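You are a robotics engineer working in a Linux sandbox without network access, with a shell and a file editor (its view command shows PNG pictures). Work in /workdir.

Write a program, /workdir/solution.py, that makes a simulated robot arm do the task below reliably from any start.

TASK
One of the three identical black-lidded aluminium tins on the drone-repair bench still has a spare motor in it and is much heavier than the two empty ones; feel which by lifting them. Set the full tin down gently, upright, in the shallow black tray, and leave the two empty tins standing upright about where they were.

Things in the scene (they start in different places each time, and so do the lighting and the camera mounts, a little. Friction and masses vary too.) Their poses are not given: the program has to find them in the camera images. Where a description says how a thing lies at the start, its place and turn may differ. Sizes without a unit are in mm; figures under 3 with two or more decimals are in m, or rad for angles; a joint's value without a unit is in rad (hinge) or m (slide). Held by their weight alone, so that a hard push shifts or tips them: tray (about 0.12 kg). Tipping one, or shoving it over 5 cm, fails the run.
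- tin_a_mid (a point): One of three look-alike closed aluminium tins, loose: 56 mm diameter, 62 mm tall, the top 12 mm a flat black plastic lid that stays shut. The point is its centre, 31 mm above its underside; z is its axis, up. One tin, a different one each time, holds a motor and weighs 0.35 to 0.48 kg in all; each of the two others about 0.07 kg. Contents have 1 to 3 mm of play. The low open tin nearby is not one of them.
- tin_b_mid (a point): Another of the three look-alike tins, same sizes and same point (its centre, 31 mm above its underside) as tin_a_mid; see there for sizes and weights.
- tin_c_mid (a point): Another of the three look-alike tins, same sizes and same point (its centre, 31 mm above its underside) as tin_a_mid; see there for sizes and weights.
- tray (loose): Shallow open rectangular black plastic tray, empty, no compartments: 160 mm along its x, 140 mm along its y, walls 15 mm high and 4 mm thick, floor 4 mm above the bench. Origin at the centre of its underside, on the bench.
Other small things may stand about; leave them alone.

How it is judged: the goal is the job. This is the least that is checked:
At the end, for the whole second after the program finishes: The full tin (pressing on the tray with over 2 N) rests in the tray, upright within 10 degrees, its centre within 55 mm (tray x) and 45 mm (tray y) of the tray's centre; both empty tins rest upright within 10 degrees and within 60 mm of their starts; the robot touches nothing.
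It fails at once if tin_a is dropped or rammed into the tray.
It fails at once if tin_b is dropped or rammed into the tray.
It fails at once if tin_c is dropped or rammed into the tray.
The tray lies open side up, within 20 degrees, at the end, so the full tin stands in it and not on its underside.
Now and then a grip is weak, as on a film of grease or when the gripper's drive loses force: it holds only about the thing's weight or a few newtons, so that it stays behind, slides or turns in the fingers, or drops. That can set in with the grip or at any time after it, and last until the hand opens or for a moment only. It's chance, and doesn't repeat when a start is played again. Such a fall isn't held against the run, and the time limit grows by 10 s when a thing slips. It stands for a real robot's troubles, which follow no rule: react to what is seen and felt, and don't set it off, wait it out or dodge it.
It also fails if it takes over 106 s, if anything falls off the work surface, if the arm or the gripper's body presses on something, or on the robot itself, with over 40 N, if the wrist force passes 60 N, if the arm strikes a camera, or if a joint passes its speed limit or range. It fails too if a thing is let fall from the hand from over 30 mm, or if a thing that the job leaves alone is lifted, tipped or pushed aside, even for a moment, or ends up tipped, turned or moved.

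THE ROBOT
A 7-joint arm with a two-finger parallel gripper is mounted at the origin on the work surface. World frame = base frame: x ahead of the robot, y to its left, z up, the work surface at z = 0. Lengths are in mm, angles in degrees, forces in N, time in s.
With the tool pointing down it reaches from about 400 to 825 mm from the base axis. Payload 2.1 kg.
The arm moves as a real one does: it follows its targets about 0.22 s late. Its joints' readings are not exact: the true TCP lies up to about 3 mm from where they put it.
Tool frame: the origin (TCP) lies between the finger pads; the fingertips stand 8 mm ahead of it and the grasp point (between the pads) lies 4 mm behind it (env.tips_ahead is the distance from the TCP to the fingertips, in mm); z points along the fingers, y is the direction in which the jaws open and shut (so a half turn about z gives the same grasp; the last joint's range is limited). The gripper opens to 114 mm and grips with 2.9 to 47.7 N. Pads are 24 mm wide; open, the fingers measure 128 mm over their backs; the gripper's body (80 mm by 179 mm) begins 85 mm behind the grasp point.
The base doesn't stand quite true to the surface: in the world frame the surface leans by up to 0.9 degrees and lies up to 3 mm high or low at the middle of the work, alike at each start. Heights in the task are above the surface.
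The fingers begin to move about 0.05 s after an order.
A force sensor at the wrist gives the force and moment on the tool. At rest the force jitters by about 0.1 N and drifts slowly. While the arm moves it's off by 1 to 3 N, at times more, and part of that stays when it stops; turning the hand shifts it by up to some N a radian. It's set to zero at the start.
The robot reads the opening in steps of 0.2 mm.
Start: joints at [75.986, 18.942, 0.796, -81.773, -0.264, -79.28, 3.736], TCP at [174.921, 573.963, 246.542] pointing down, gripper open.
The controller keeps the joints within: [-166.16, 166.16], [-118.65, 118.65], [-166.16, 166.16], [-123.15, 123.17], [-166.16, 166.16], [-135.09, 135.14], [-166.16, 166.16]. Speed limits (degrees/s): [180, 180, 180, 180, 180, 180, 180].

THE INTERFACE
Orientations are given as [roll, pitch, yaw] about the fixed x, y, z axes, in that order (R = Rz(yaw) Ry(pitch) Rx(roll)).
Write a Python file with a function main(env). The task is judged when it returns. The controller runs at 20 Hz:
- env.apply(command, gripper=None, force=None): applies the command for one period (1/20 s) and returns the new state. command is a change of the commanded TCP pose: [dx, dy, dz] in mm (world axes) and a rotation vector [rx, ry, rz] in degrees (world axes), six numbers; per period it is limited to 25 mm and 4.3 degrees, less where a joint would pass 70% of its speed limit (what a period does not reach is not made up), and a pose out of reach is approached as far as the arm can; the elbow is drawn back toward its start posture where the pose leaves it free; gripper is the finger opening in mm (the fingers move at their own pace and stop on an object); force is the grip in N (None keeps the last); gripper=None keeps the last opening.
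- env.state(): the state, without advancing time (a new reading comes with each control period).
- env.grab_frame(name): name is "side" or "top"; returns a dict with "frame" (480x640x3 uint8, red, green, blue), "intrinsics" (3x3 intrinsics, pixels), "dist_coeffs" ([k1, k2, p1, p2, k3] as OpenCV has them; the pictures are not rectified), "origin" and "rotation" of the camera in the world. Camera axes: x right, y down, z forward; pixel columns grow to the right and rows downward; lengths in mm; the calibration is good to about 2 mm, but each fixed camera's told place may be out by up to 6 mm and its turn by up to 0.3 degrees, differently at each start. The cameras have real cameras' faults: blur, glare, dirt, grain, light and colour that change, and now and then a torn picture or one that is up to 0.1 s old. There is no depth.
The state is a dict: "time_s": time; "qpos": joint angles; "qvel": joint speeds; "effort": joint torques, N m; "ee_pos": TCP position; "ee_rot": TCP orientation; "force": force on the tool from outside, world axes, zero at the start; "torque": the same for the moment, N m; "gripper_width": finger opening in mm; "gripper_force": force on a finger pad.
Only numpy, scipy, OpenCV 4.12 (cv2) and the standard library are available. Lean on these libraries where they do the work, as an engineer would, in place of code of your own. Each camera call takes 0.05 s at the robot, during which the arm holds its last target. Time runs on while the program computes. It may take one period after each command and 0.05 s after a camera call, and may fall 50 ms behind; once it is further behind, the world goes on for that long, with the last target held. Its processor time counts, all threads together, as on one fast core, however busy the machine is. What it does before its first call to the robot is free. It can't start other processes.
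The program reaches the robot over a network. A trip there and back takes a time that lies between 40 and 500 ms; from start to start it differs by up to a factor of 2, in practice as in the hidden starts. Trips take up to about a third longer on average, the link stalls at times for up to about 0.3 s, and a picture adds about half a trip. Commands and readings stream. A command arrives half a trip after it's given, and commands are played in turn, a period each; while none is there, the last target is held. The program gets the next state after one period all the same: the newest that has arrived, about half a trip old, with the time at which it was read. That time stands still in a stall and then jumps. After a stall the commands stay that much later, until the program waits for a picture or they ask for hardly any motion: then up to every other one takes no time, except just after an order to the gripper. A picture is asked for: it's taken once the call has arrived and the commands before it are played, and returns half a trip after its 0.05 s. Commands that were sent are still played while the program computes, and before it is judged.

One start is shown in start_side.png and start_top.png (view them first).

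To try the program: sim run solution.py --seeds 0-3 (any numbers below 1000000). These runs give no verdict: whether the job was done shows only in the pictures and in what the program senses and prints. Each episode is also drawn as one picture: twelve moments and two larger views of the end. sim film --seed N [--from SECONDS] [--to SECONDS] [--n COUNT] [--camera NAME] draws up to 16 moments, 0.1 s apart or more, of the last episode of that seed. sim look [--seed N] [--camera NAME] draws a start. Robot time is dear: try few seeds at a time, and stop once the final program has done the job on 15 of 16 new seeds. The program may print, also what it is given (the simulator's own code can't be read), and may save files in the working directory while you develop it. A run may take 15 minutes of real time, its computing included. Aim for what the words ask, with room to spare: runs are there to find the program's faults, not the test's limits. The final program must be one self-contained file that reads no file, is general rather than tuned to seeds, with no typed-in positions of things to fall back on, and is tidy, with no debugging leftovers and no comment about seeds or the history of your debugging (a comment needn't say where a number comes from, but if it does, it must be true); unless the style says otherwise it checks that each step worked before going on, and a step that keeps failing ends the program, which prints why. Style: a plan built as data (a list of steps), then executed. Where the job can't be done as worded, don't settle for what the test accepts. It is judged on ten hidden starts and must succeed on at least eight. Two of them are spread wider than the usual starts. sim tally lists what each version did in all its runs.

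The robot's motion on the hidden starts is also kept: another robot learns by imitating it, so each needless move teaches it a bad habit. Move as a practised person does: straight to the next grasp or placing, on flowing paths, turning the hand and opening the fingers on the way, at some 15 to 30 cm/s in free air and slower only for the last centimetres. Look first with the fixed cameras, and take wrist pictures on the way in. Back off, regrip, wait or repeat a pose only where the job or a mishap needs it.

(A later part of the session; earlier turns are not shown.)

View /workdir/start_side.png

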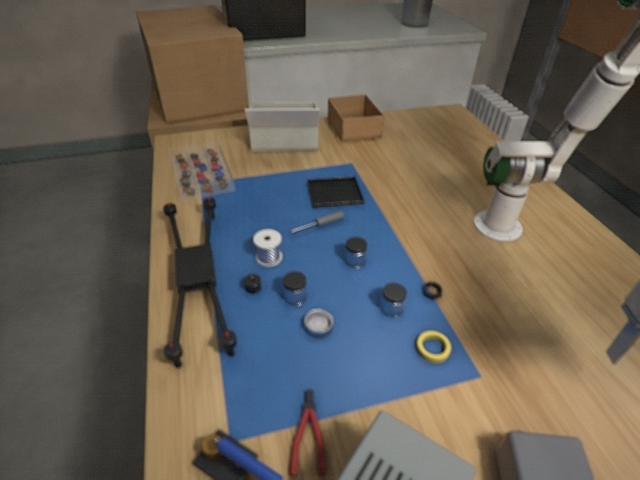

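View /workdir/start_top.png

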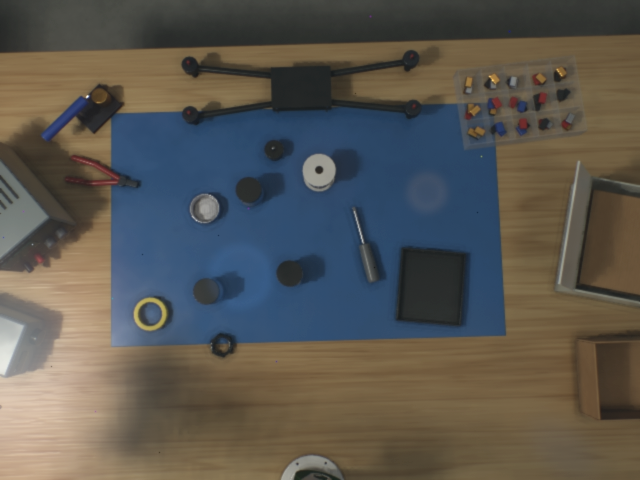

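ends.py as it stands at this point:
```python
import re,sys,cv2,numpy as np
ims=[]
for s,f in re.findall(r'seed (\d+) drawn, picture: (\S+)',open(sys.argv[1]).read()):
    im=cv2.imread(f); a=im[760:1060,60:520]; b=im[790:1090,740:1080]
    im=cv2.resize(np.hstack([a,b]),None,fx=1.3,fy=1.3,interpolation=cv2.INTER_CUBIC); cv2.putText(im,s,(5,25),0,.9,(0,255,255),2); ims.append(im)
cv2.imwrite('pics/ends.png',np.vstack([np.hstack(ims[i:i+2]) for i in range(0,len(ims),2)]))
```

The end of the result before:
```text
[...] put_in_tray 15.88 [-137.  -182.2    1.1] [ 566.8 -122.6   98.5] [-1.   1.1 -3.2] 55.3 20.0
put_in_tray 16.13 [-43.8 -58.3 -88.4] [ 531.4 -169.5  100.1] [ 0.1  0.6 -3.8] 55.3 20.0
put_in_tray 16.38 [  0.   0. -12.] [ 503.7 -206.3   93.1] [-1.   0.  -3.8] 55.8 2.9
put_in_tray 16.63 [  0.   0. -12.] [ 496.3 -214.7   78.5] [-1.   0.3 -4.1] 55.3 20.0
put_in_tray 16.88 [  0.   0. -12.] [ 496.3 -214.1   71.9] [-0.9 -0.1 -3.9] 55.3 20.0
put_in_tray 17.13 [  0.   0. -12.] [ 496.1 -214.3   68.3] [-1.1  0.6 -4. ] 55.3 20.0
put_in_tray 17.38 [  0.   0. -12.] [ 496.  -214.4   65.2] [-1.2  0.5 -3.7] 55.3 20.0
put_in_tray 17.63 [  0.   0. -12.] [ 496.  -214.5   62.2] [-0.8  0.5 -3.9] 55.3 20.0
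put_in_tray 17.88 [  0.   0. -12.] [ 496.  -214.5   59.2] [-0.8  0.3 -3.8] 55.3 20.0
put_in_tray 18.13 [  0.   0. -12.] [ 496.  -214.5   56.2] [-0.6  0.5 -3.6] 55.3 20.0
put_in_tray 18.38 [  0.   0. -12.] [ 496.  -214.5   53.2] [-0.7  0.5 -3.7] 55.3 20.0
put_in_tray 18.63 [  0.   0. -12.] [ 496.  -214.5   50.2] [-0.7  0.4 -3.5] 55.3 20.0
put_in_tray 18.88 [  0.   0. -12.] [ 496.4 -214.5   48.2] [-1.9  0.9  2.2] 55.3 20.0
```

```bash
cd /workdir; sim run solution.py --seeds 200-207 > run2.txt; grep -v drawn run2.txt | sed 's/peaks (.*): //'; python ends.py run2.txt
```

View /workdir/pics/ends.png

```text
seed 200: ran (21.53 s, 0.07 s of it while the program computed)
  {'wrist_N': 11.35, 'joint_speed': 0.24}
  printed:
    tin at (524, 127) weighs 0.5 N: empty
    tin at (695, 129) weighs 1.1 N: empty
    tin at (552, 3) weighs 4.3 N: full
    done: the full tin stands in the tray
seed 201: ran (15.57 s, 0.12 s of it while the program computed)
  {'wrist_N': 10.38, 'joint_speed': 0.17}
  printed:
    tin at (470, 169) weighs 0.6 N: empty
    tin at (552, 50) weighs 4.0 N: full
    done: the full tin stands in the tray
seed 202: ran (22.11 s, 0.13 s of it while the program computed)
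  {'wrist_N': 16.49, 'joint_speed': 0.19}
  printed:
    tin at (392, 250) weighs 0.5 N: empty
    tin at (544, 164) weighs 0.4 N: empty
    tin at (516, 0) weighs 3.6 N: full
    done: the full tin stands in the tray
seed 203: ran (16.96 s, 0.15 s of it while the program computed)
  {'wrist_N': 10.0, 'joint_speed': 0.18}
  printed:
    tin at (497, 218) weighs 0.5 N: empty
    tin at (464, 77) weighs 3.9 N: full
    done: the full tin stands in the tray
seed 204: ran (12.28 s, 0.11 s of it while the program computed)
  {'wrist_N': 11.43, 'joint_speed': 0.16}
  printed:
    tin at (522, 160) weighs 3.8 N: full
    done: the full tin stands in the tray
seed 205: ran (16.11 s, 0.09 s of it while the program computed)
  {'wrist_N': 8.67, 'joint_speed': 0.15}
  printed:
    tin at (583, 148) weighs 0.5 N: empty
    tin at (548, 63) weighs 4.0 N: full
    done: the full tin stands in the tray
seed 206: ran (25.08 s, 0.1 s of it while the program computed)
  {'wrist_N': 11.03, 'joint_speed': 0.22}
  printed:
    tin at (487, 260) weighs 0.4 N: unknown
    weighing again: the grip was weak or the weight unclear
    tin at (487, 260) weighs 0.8 N: empty
    tin at (646, 141) weighs 0.9 N: empty
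    tin at (474, 82) weighs 3.7 N: full
    done: the full tin stands in the tray
seed 207: ran (26.3 s, 0.07 s of it while the program computed)
  {'wrist_N': 10.44, 'joint_speed': 0.25}
  printed:
    tin at (475, 168) weighs 0.9 N: empty
    tin at (665, 252) weighs 0.5 N: unknown
    weighing again: the grip was weak or the weight unclear
    tin at (665, 252) weighs 0.3 N: empty
    tin at (644, 76) weighs 3.8 N: full
    done: the full tin stands in the tray
8 run
```

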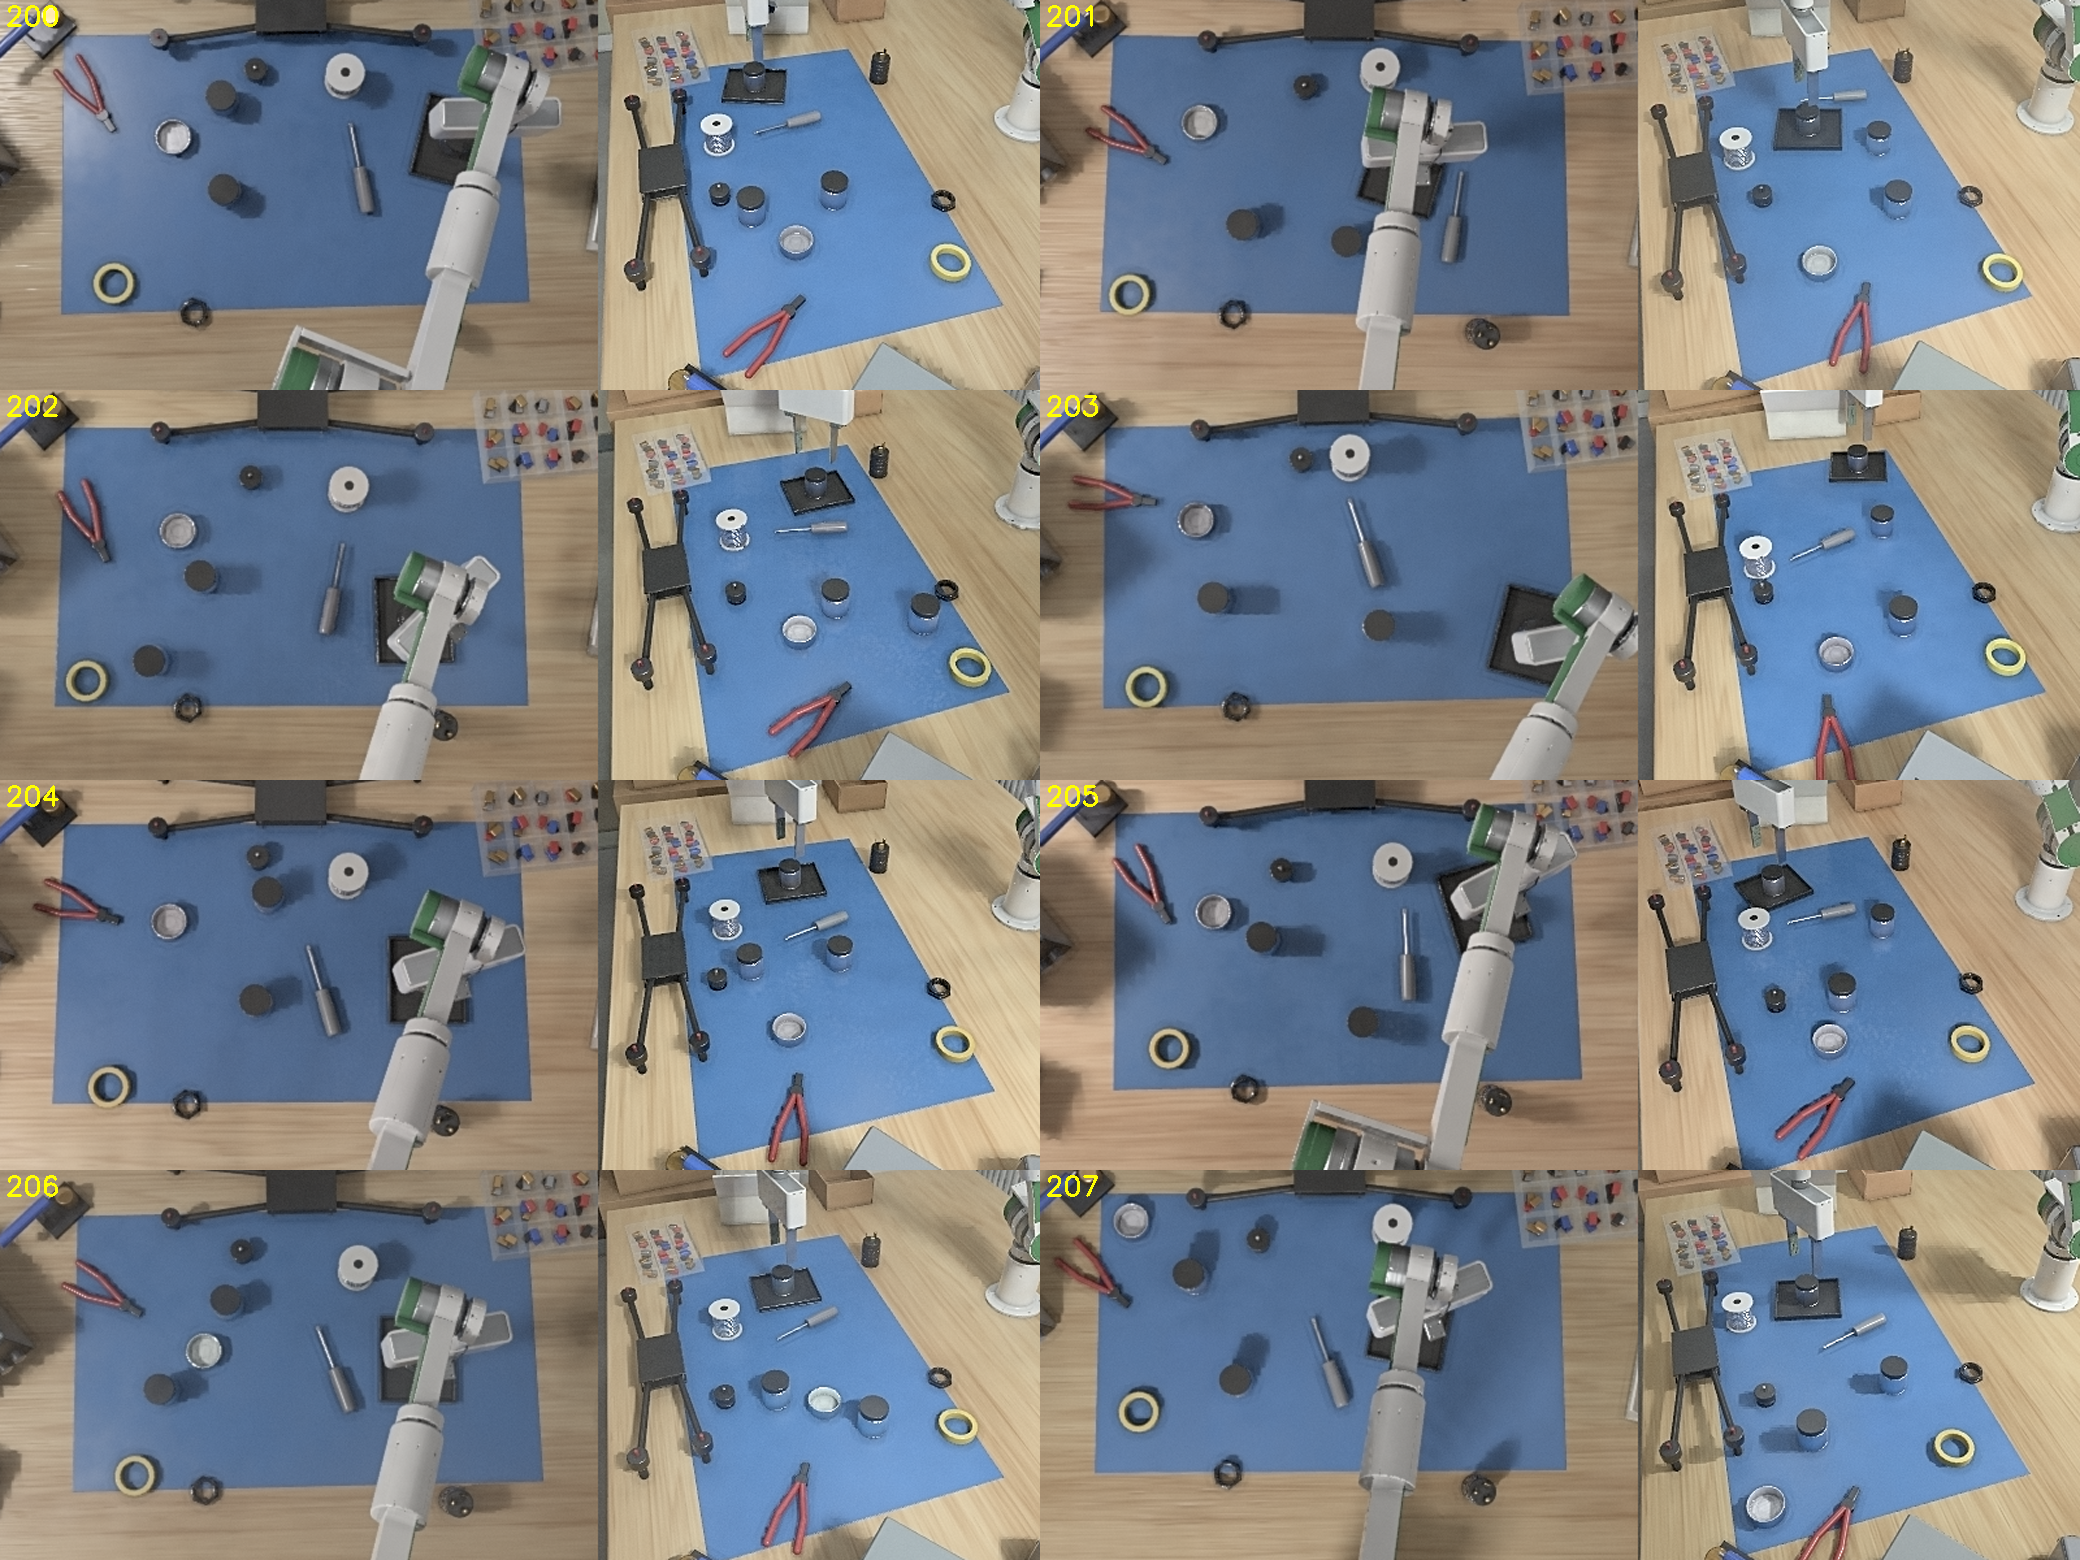

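```bash
cd /workdir; sim run solution.py --seeds 208-215 > run3.txt; grep -v drawn run3.txt | sed 's/peaks (.*): //'; python ends.py run3.txt
```

View /workdir/pics/ends.png

```text
seed 208: ran (21.65 s, 0.14 s of it while the program computed)
  {'wrist_N': 12.12, 'joint_speed': 0.22}
  printed:
    tin at (619, 192) weighs 1.1 N: empty
    tin at (402, 130) weighs 0.7 N: empty
    tin at (478, 32) weighs 4.4 N: full
    done: the full tin stands in the tray
seed 209: ran (21.83 s, 0.17 s of it while the program computed)
  {'wrist_N': 11.01, 'joint_speed': 0.23}
  printed:
    tin at (546, 218) weighs 0.8 N: empty
    tin at (503, 70) weighs 0.3 N: empty
    tin at (677, 54) weighs 4.6 N: full
    done: the full tin stands in the tray
seed 210: ran (28.14 s, 0.16 s of it while the program computed)
  {'wrist_N': 10.58, 'joint_speed': 0.2}
  printed:
    tin at (502, 306) weighs 0.9 N: empty
    tin at (621, 141) weighs -0.3 N: unknown
    weighing again: the grip was weak or the weight unclear
    tin at (621, 141) weighs 0.8 N: empty
    tin at (492, 108) weighs 3.3 N: full
    done: the full tin stands in the tray
seed 211: ran (21.21 s, 0.07 s of it while the program computed)
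  {'wrist_N': 11.73, 'joint_speed': 0.19}
  printed:
    tin at (480, 99) weighs 0.7 N: empty
    tin at (583, 141) weighs -0.1 N: unknown
    weighing again: the grip was weak or the weight unclear
    tin at (583, 141) weighs 4.0 N: full
    done: the full tin stands in the tray
seed 212: ran (21.67 s, 0.08 s of it while the program computed)
  {'wrist_N': 16.66, 'joint_speed': 0.2}
  printed:
    tin at (587, 240) weighs 0.7 N: empty
    tin at (448, 130) weighs 0.5 N: empty
    tin at (542, 20) weighs 3.6 N: full
    done: the full tin stands in the tray
seed 213: ran (16.48 s, 0.17 s of it while the program computed)
  {'wrist_N': 10.8, 'joint_speed': 0.16}
  printed:
    tin at (451, 318) weighs 0.6 N: empty
    tin at (492, 198) weighs 4.1 N: full
    done: the full tin stands in the tray
seed 214: ran (23.11 s, 0.13 s of it while the program computed)
  {'wrist_N': 10.85, 'joint_speed': 0.22}
  printed:
    tin at (477, 119) weighs 0.7 N: empty
    tin at (700, 22) weighs 0.9 N: empty
    tin at (611, -2) weighs 4.5 N: full
    done: the full tin stands in the tray
seed 215: ran (16.53 s, 0.14 s of it while the program computed)
  {'wrist_N': 8.75, 'joint_speed': 0.15}
  printed:
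    tin at (616, 162) weighs 0.4 N: empty
    tin at (621, -3) weighs 3.4 N: full
    done: the full tin stands in the tray
8 run
```

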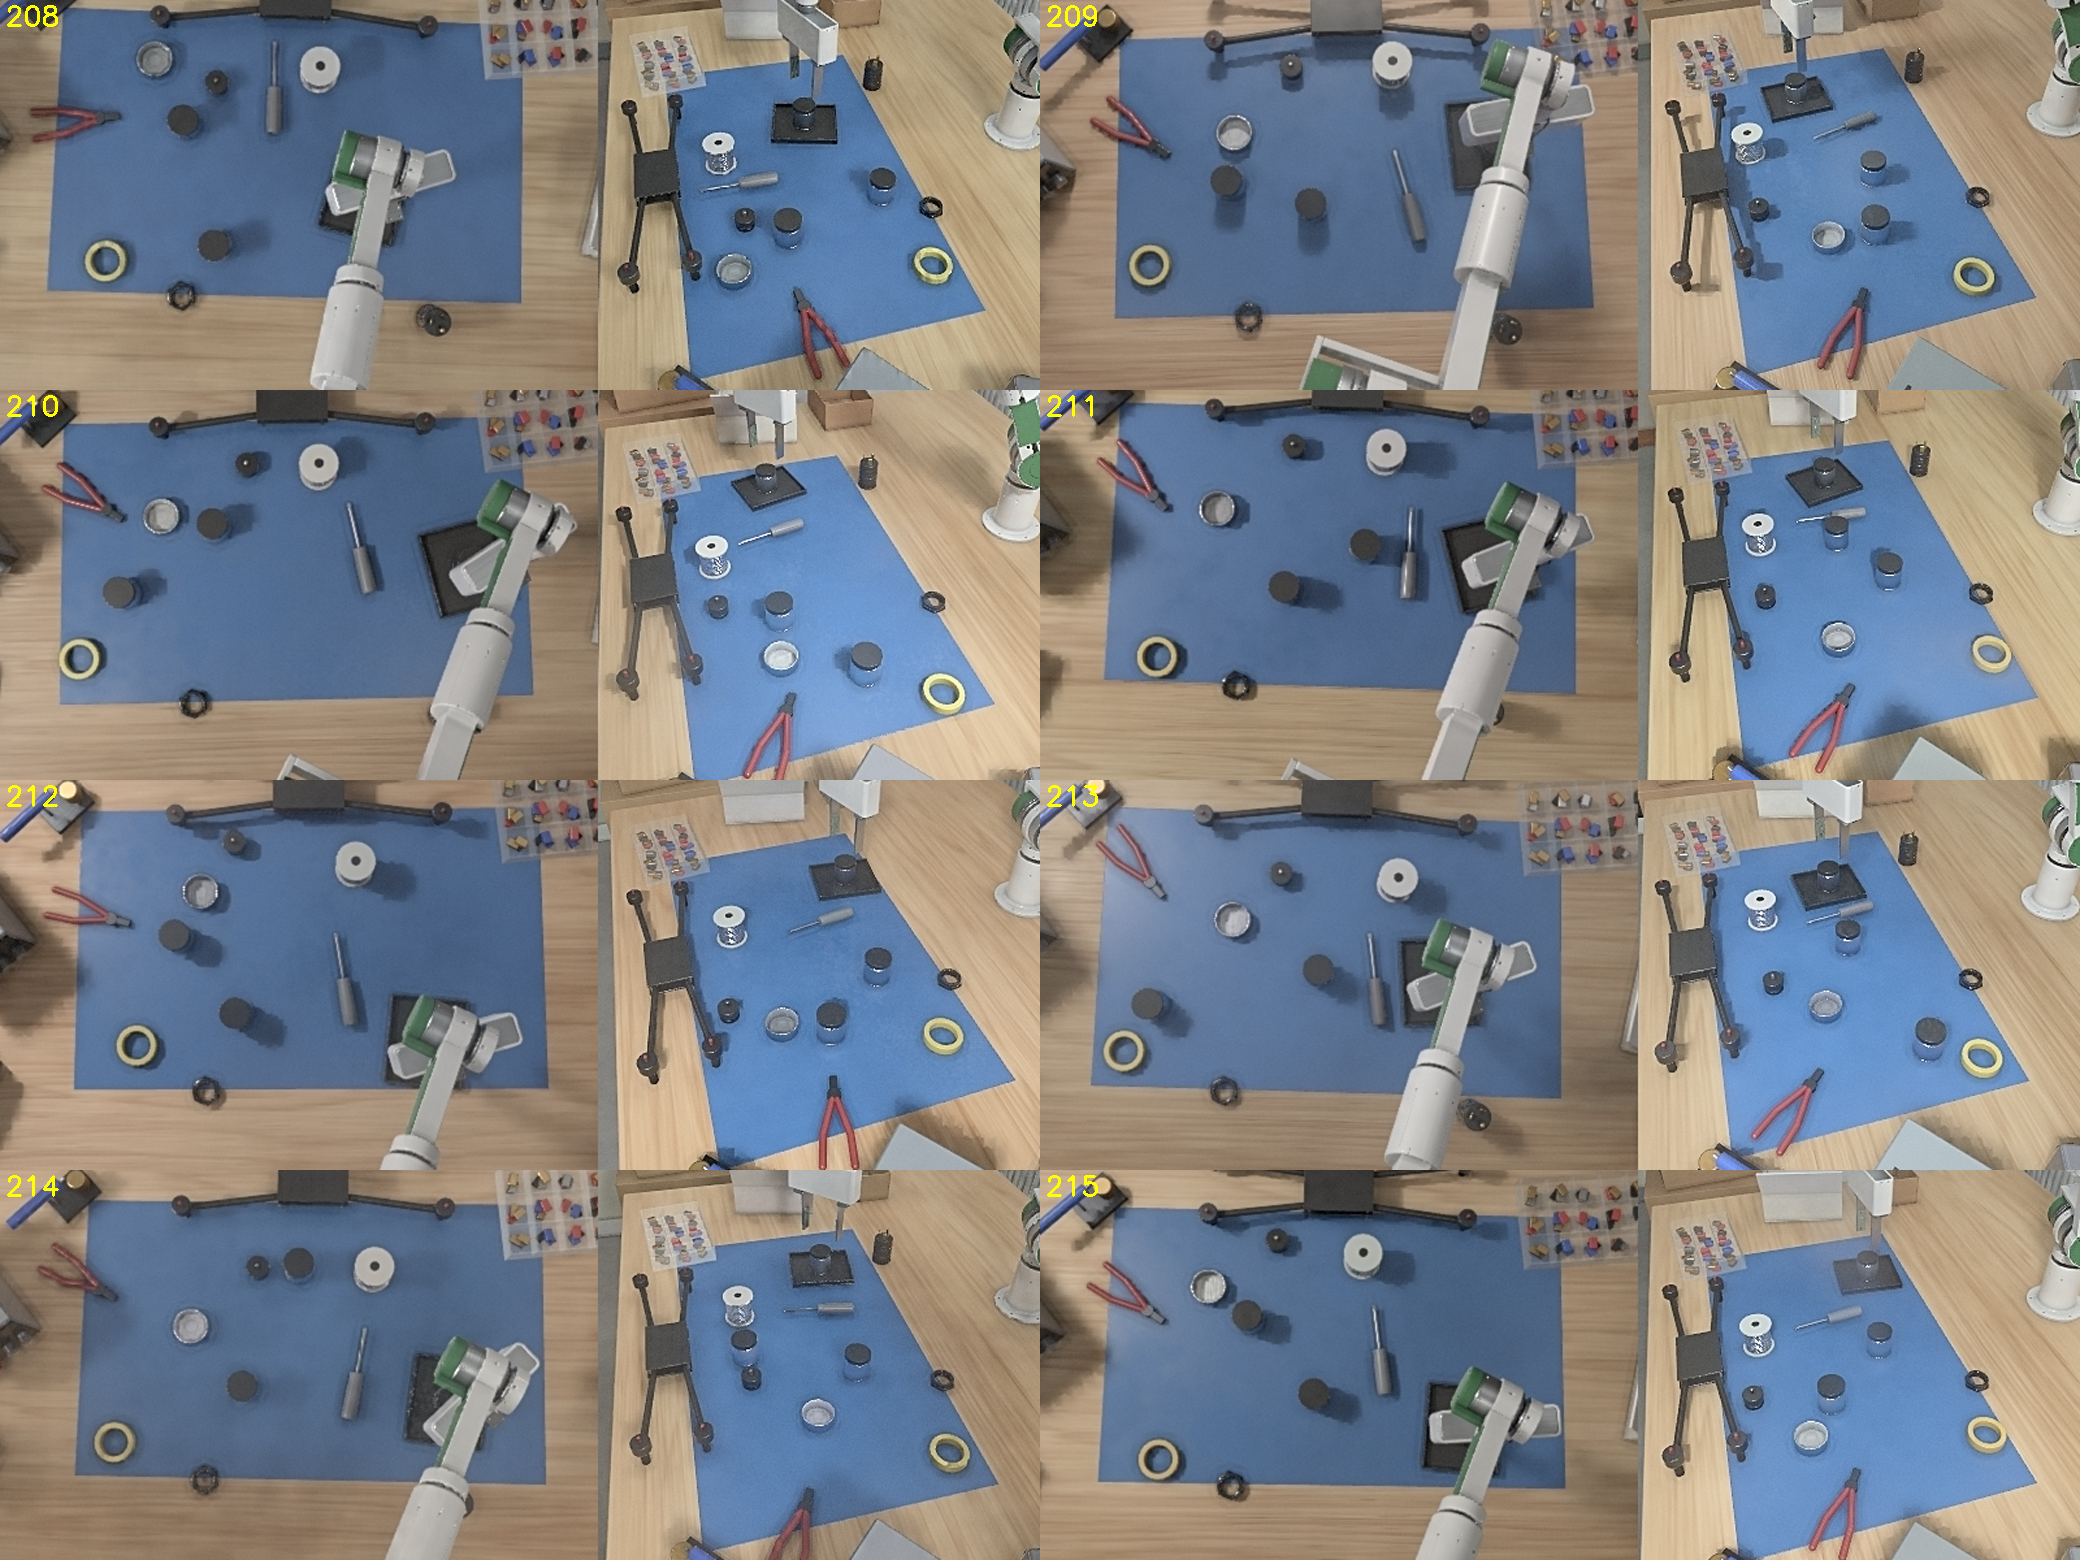

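```bash
cd /workdir; python - <<'E'
import re,cv2,numpy as np
ims=[]
for s,f in re.findall(r'seed (\d+) drawn, picture: (\S+)',open('run2.txt').read()+open('run3.txt').read()):
    im=cv2.imread(f).astype('f4'); a=im[0:225,0:300]; b=im[450:675,900:1200]
    d=np.abs(cv2.GaussianBlur(a-b,(0,0),.8)).max(-1); o=b.copy(); o[d>28]=(0,0,255)
    o=cv2.resize(o[65:215,70:240].astype('u1'),None,fx=3,fy=3,interpolation=cv2.INTER_CUBIC); cv2.putText(o,s,(5,25),0,.9,(0,255,255),2); ims.append(o)
cv2.imwrite('pics/diff.png',np.vstack([np.hstack(ims[i:i+4]) for i in range(0,16,4)]))
E
sim tally | tail -15; awk 'length>120' solution.py; grep -n -i -E "seed|debug|open\(" solution.py
```

View /workdir/pics/diff.png

```text
version 1, capture.py: 4 runs, on seeds 0-3; peak wrist force 0 N, highest fall 0 mm, largest shift of a thing to be left alone 0 mm
version 2, capture.py: 24 runs, on seeds 4-27; peak wrist force 0 N, highest fall 0 mm, largest shift of a thing to be left alone 0 mm
version 3, probe.py: 1 runs, on seeds 0; peak wrist force 21 N, highest fall 0 mm, largest shift of a thing to be left alone 0 mm
version 4, p2.py: 2 runs, on seeds 1-2; peak wrist force 0 N, highest fall 0 mm, largest shift of a thing to be left alone 0 mm
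version 5, dev.py: 4 runs, on seeds 0-3; peak wrist force 10 N, highest fall 1 mm, largest shift of a thing to be left alone 495 mm
version 6, inject.py: 6 runs, on seeds 4-9; peak wrist force 28 N, highest fall 77 mm, largest shift of a thing to be left alone 457 mm
version 7, inject.py: 6 runs, on seeds 10-15; peak wrist force 34 N, highest fall 64 mm, largest shift of a thing to be left alone 687 mm
version 8, solution.py: 8 runs, on seeds 100-107; peak wrist force 35 N, highest fall 7 mm, largest shift of a thing to be left alone 524 mm
version 9, dev.py: 2 runs, on seeds 101,104; peak wrist force 10 N, highest fall 1 mm, largest shift of a thing to be left alone 425 mm
version 10, inject2.py: 2 runs, on seeds 16-17; peak wrist force 12 N, highest fall 1 mm, largest shift of a thing to be left alone 422 mm
version 11, solution.py as it stands: 16 runs, on seeds 200-215; peak wrist force 17 N, highest fall 1 mm, largest shift of a thing to be left alone 437 mm
```

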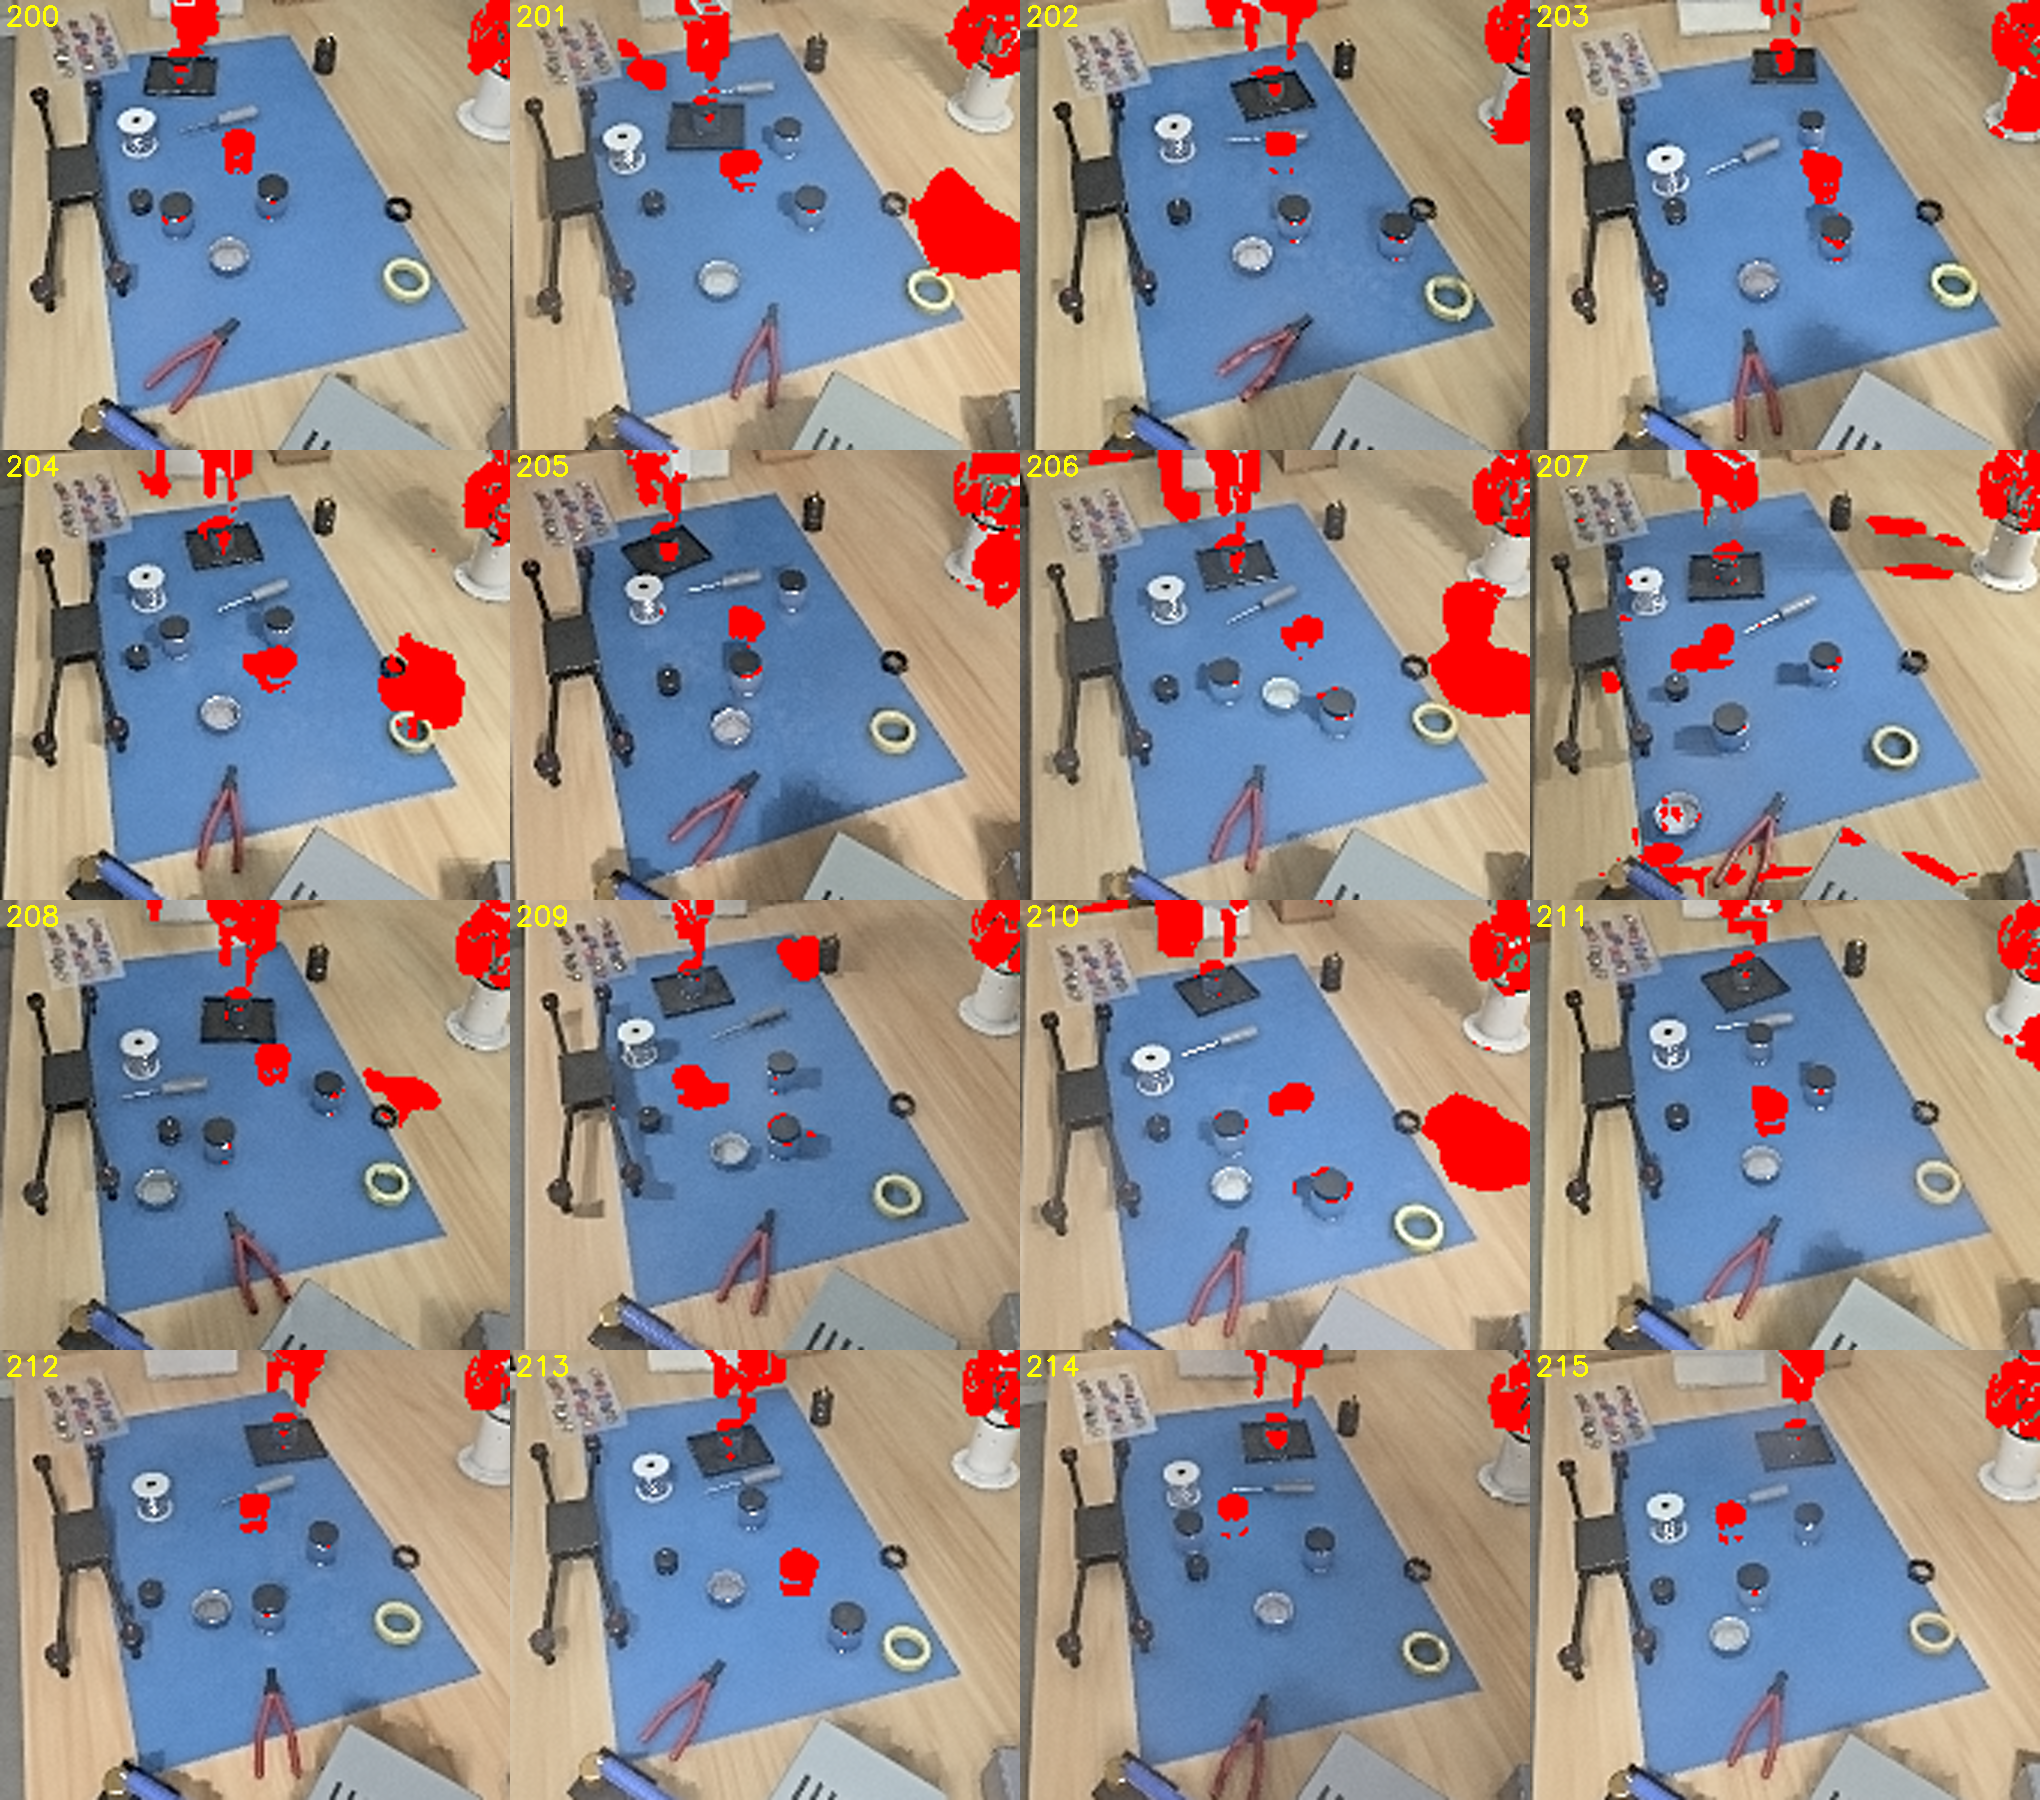

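```bash
cd /workdir; python - <<'E'
import pickle,glob,numpy as np
for f in sorted(glob.glob('logs/*')):
    log,fr,marks=pickle.load(open(f,'rb'))
    a=[m[2] for m in marks if m[0]=='put_in_tray']; b=[m[2] for m in marks if m[0]=='withdraw']
    if b: print(f,'full tin carried',round(float(np.linalg.norm(a[0]-b[-1]))),'mm')
E
sim look --seed 203 --camera top
```

```text
logs/15899_434.pkl full tin carried 497 mm
logs/15901_613.pkl full tin carried 378 mm
logs/15902_469.pkl full tin carried 307 mm
logs/15910_497.pkl full tin carried 492 mm
logs/16817_433.pkl full tin carried 680 mm
logs/16846_588.pkl full tin carried 625 mm
logs/17144_455.pkl full tin carried 271 mm
logs/17182_390.pkl full tin carried 428 mm
logs/17376_562.pkl full tin carried 424 mm
logs/17380_496.pkl full tin carried 169 mm
picture: /workdir/pics/look_5.png
```

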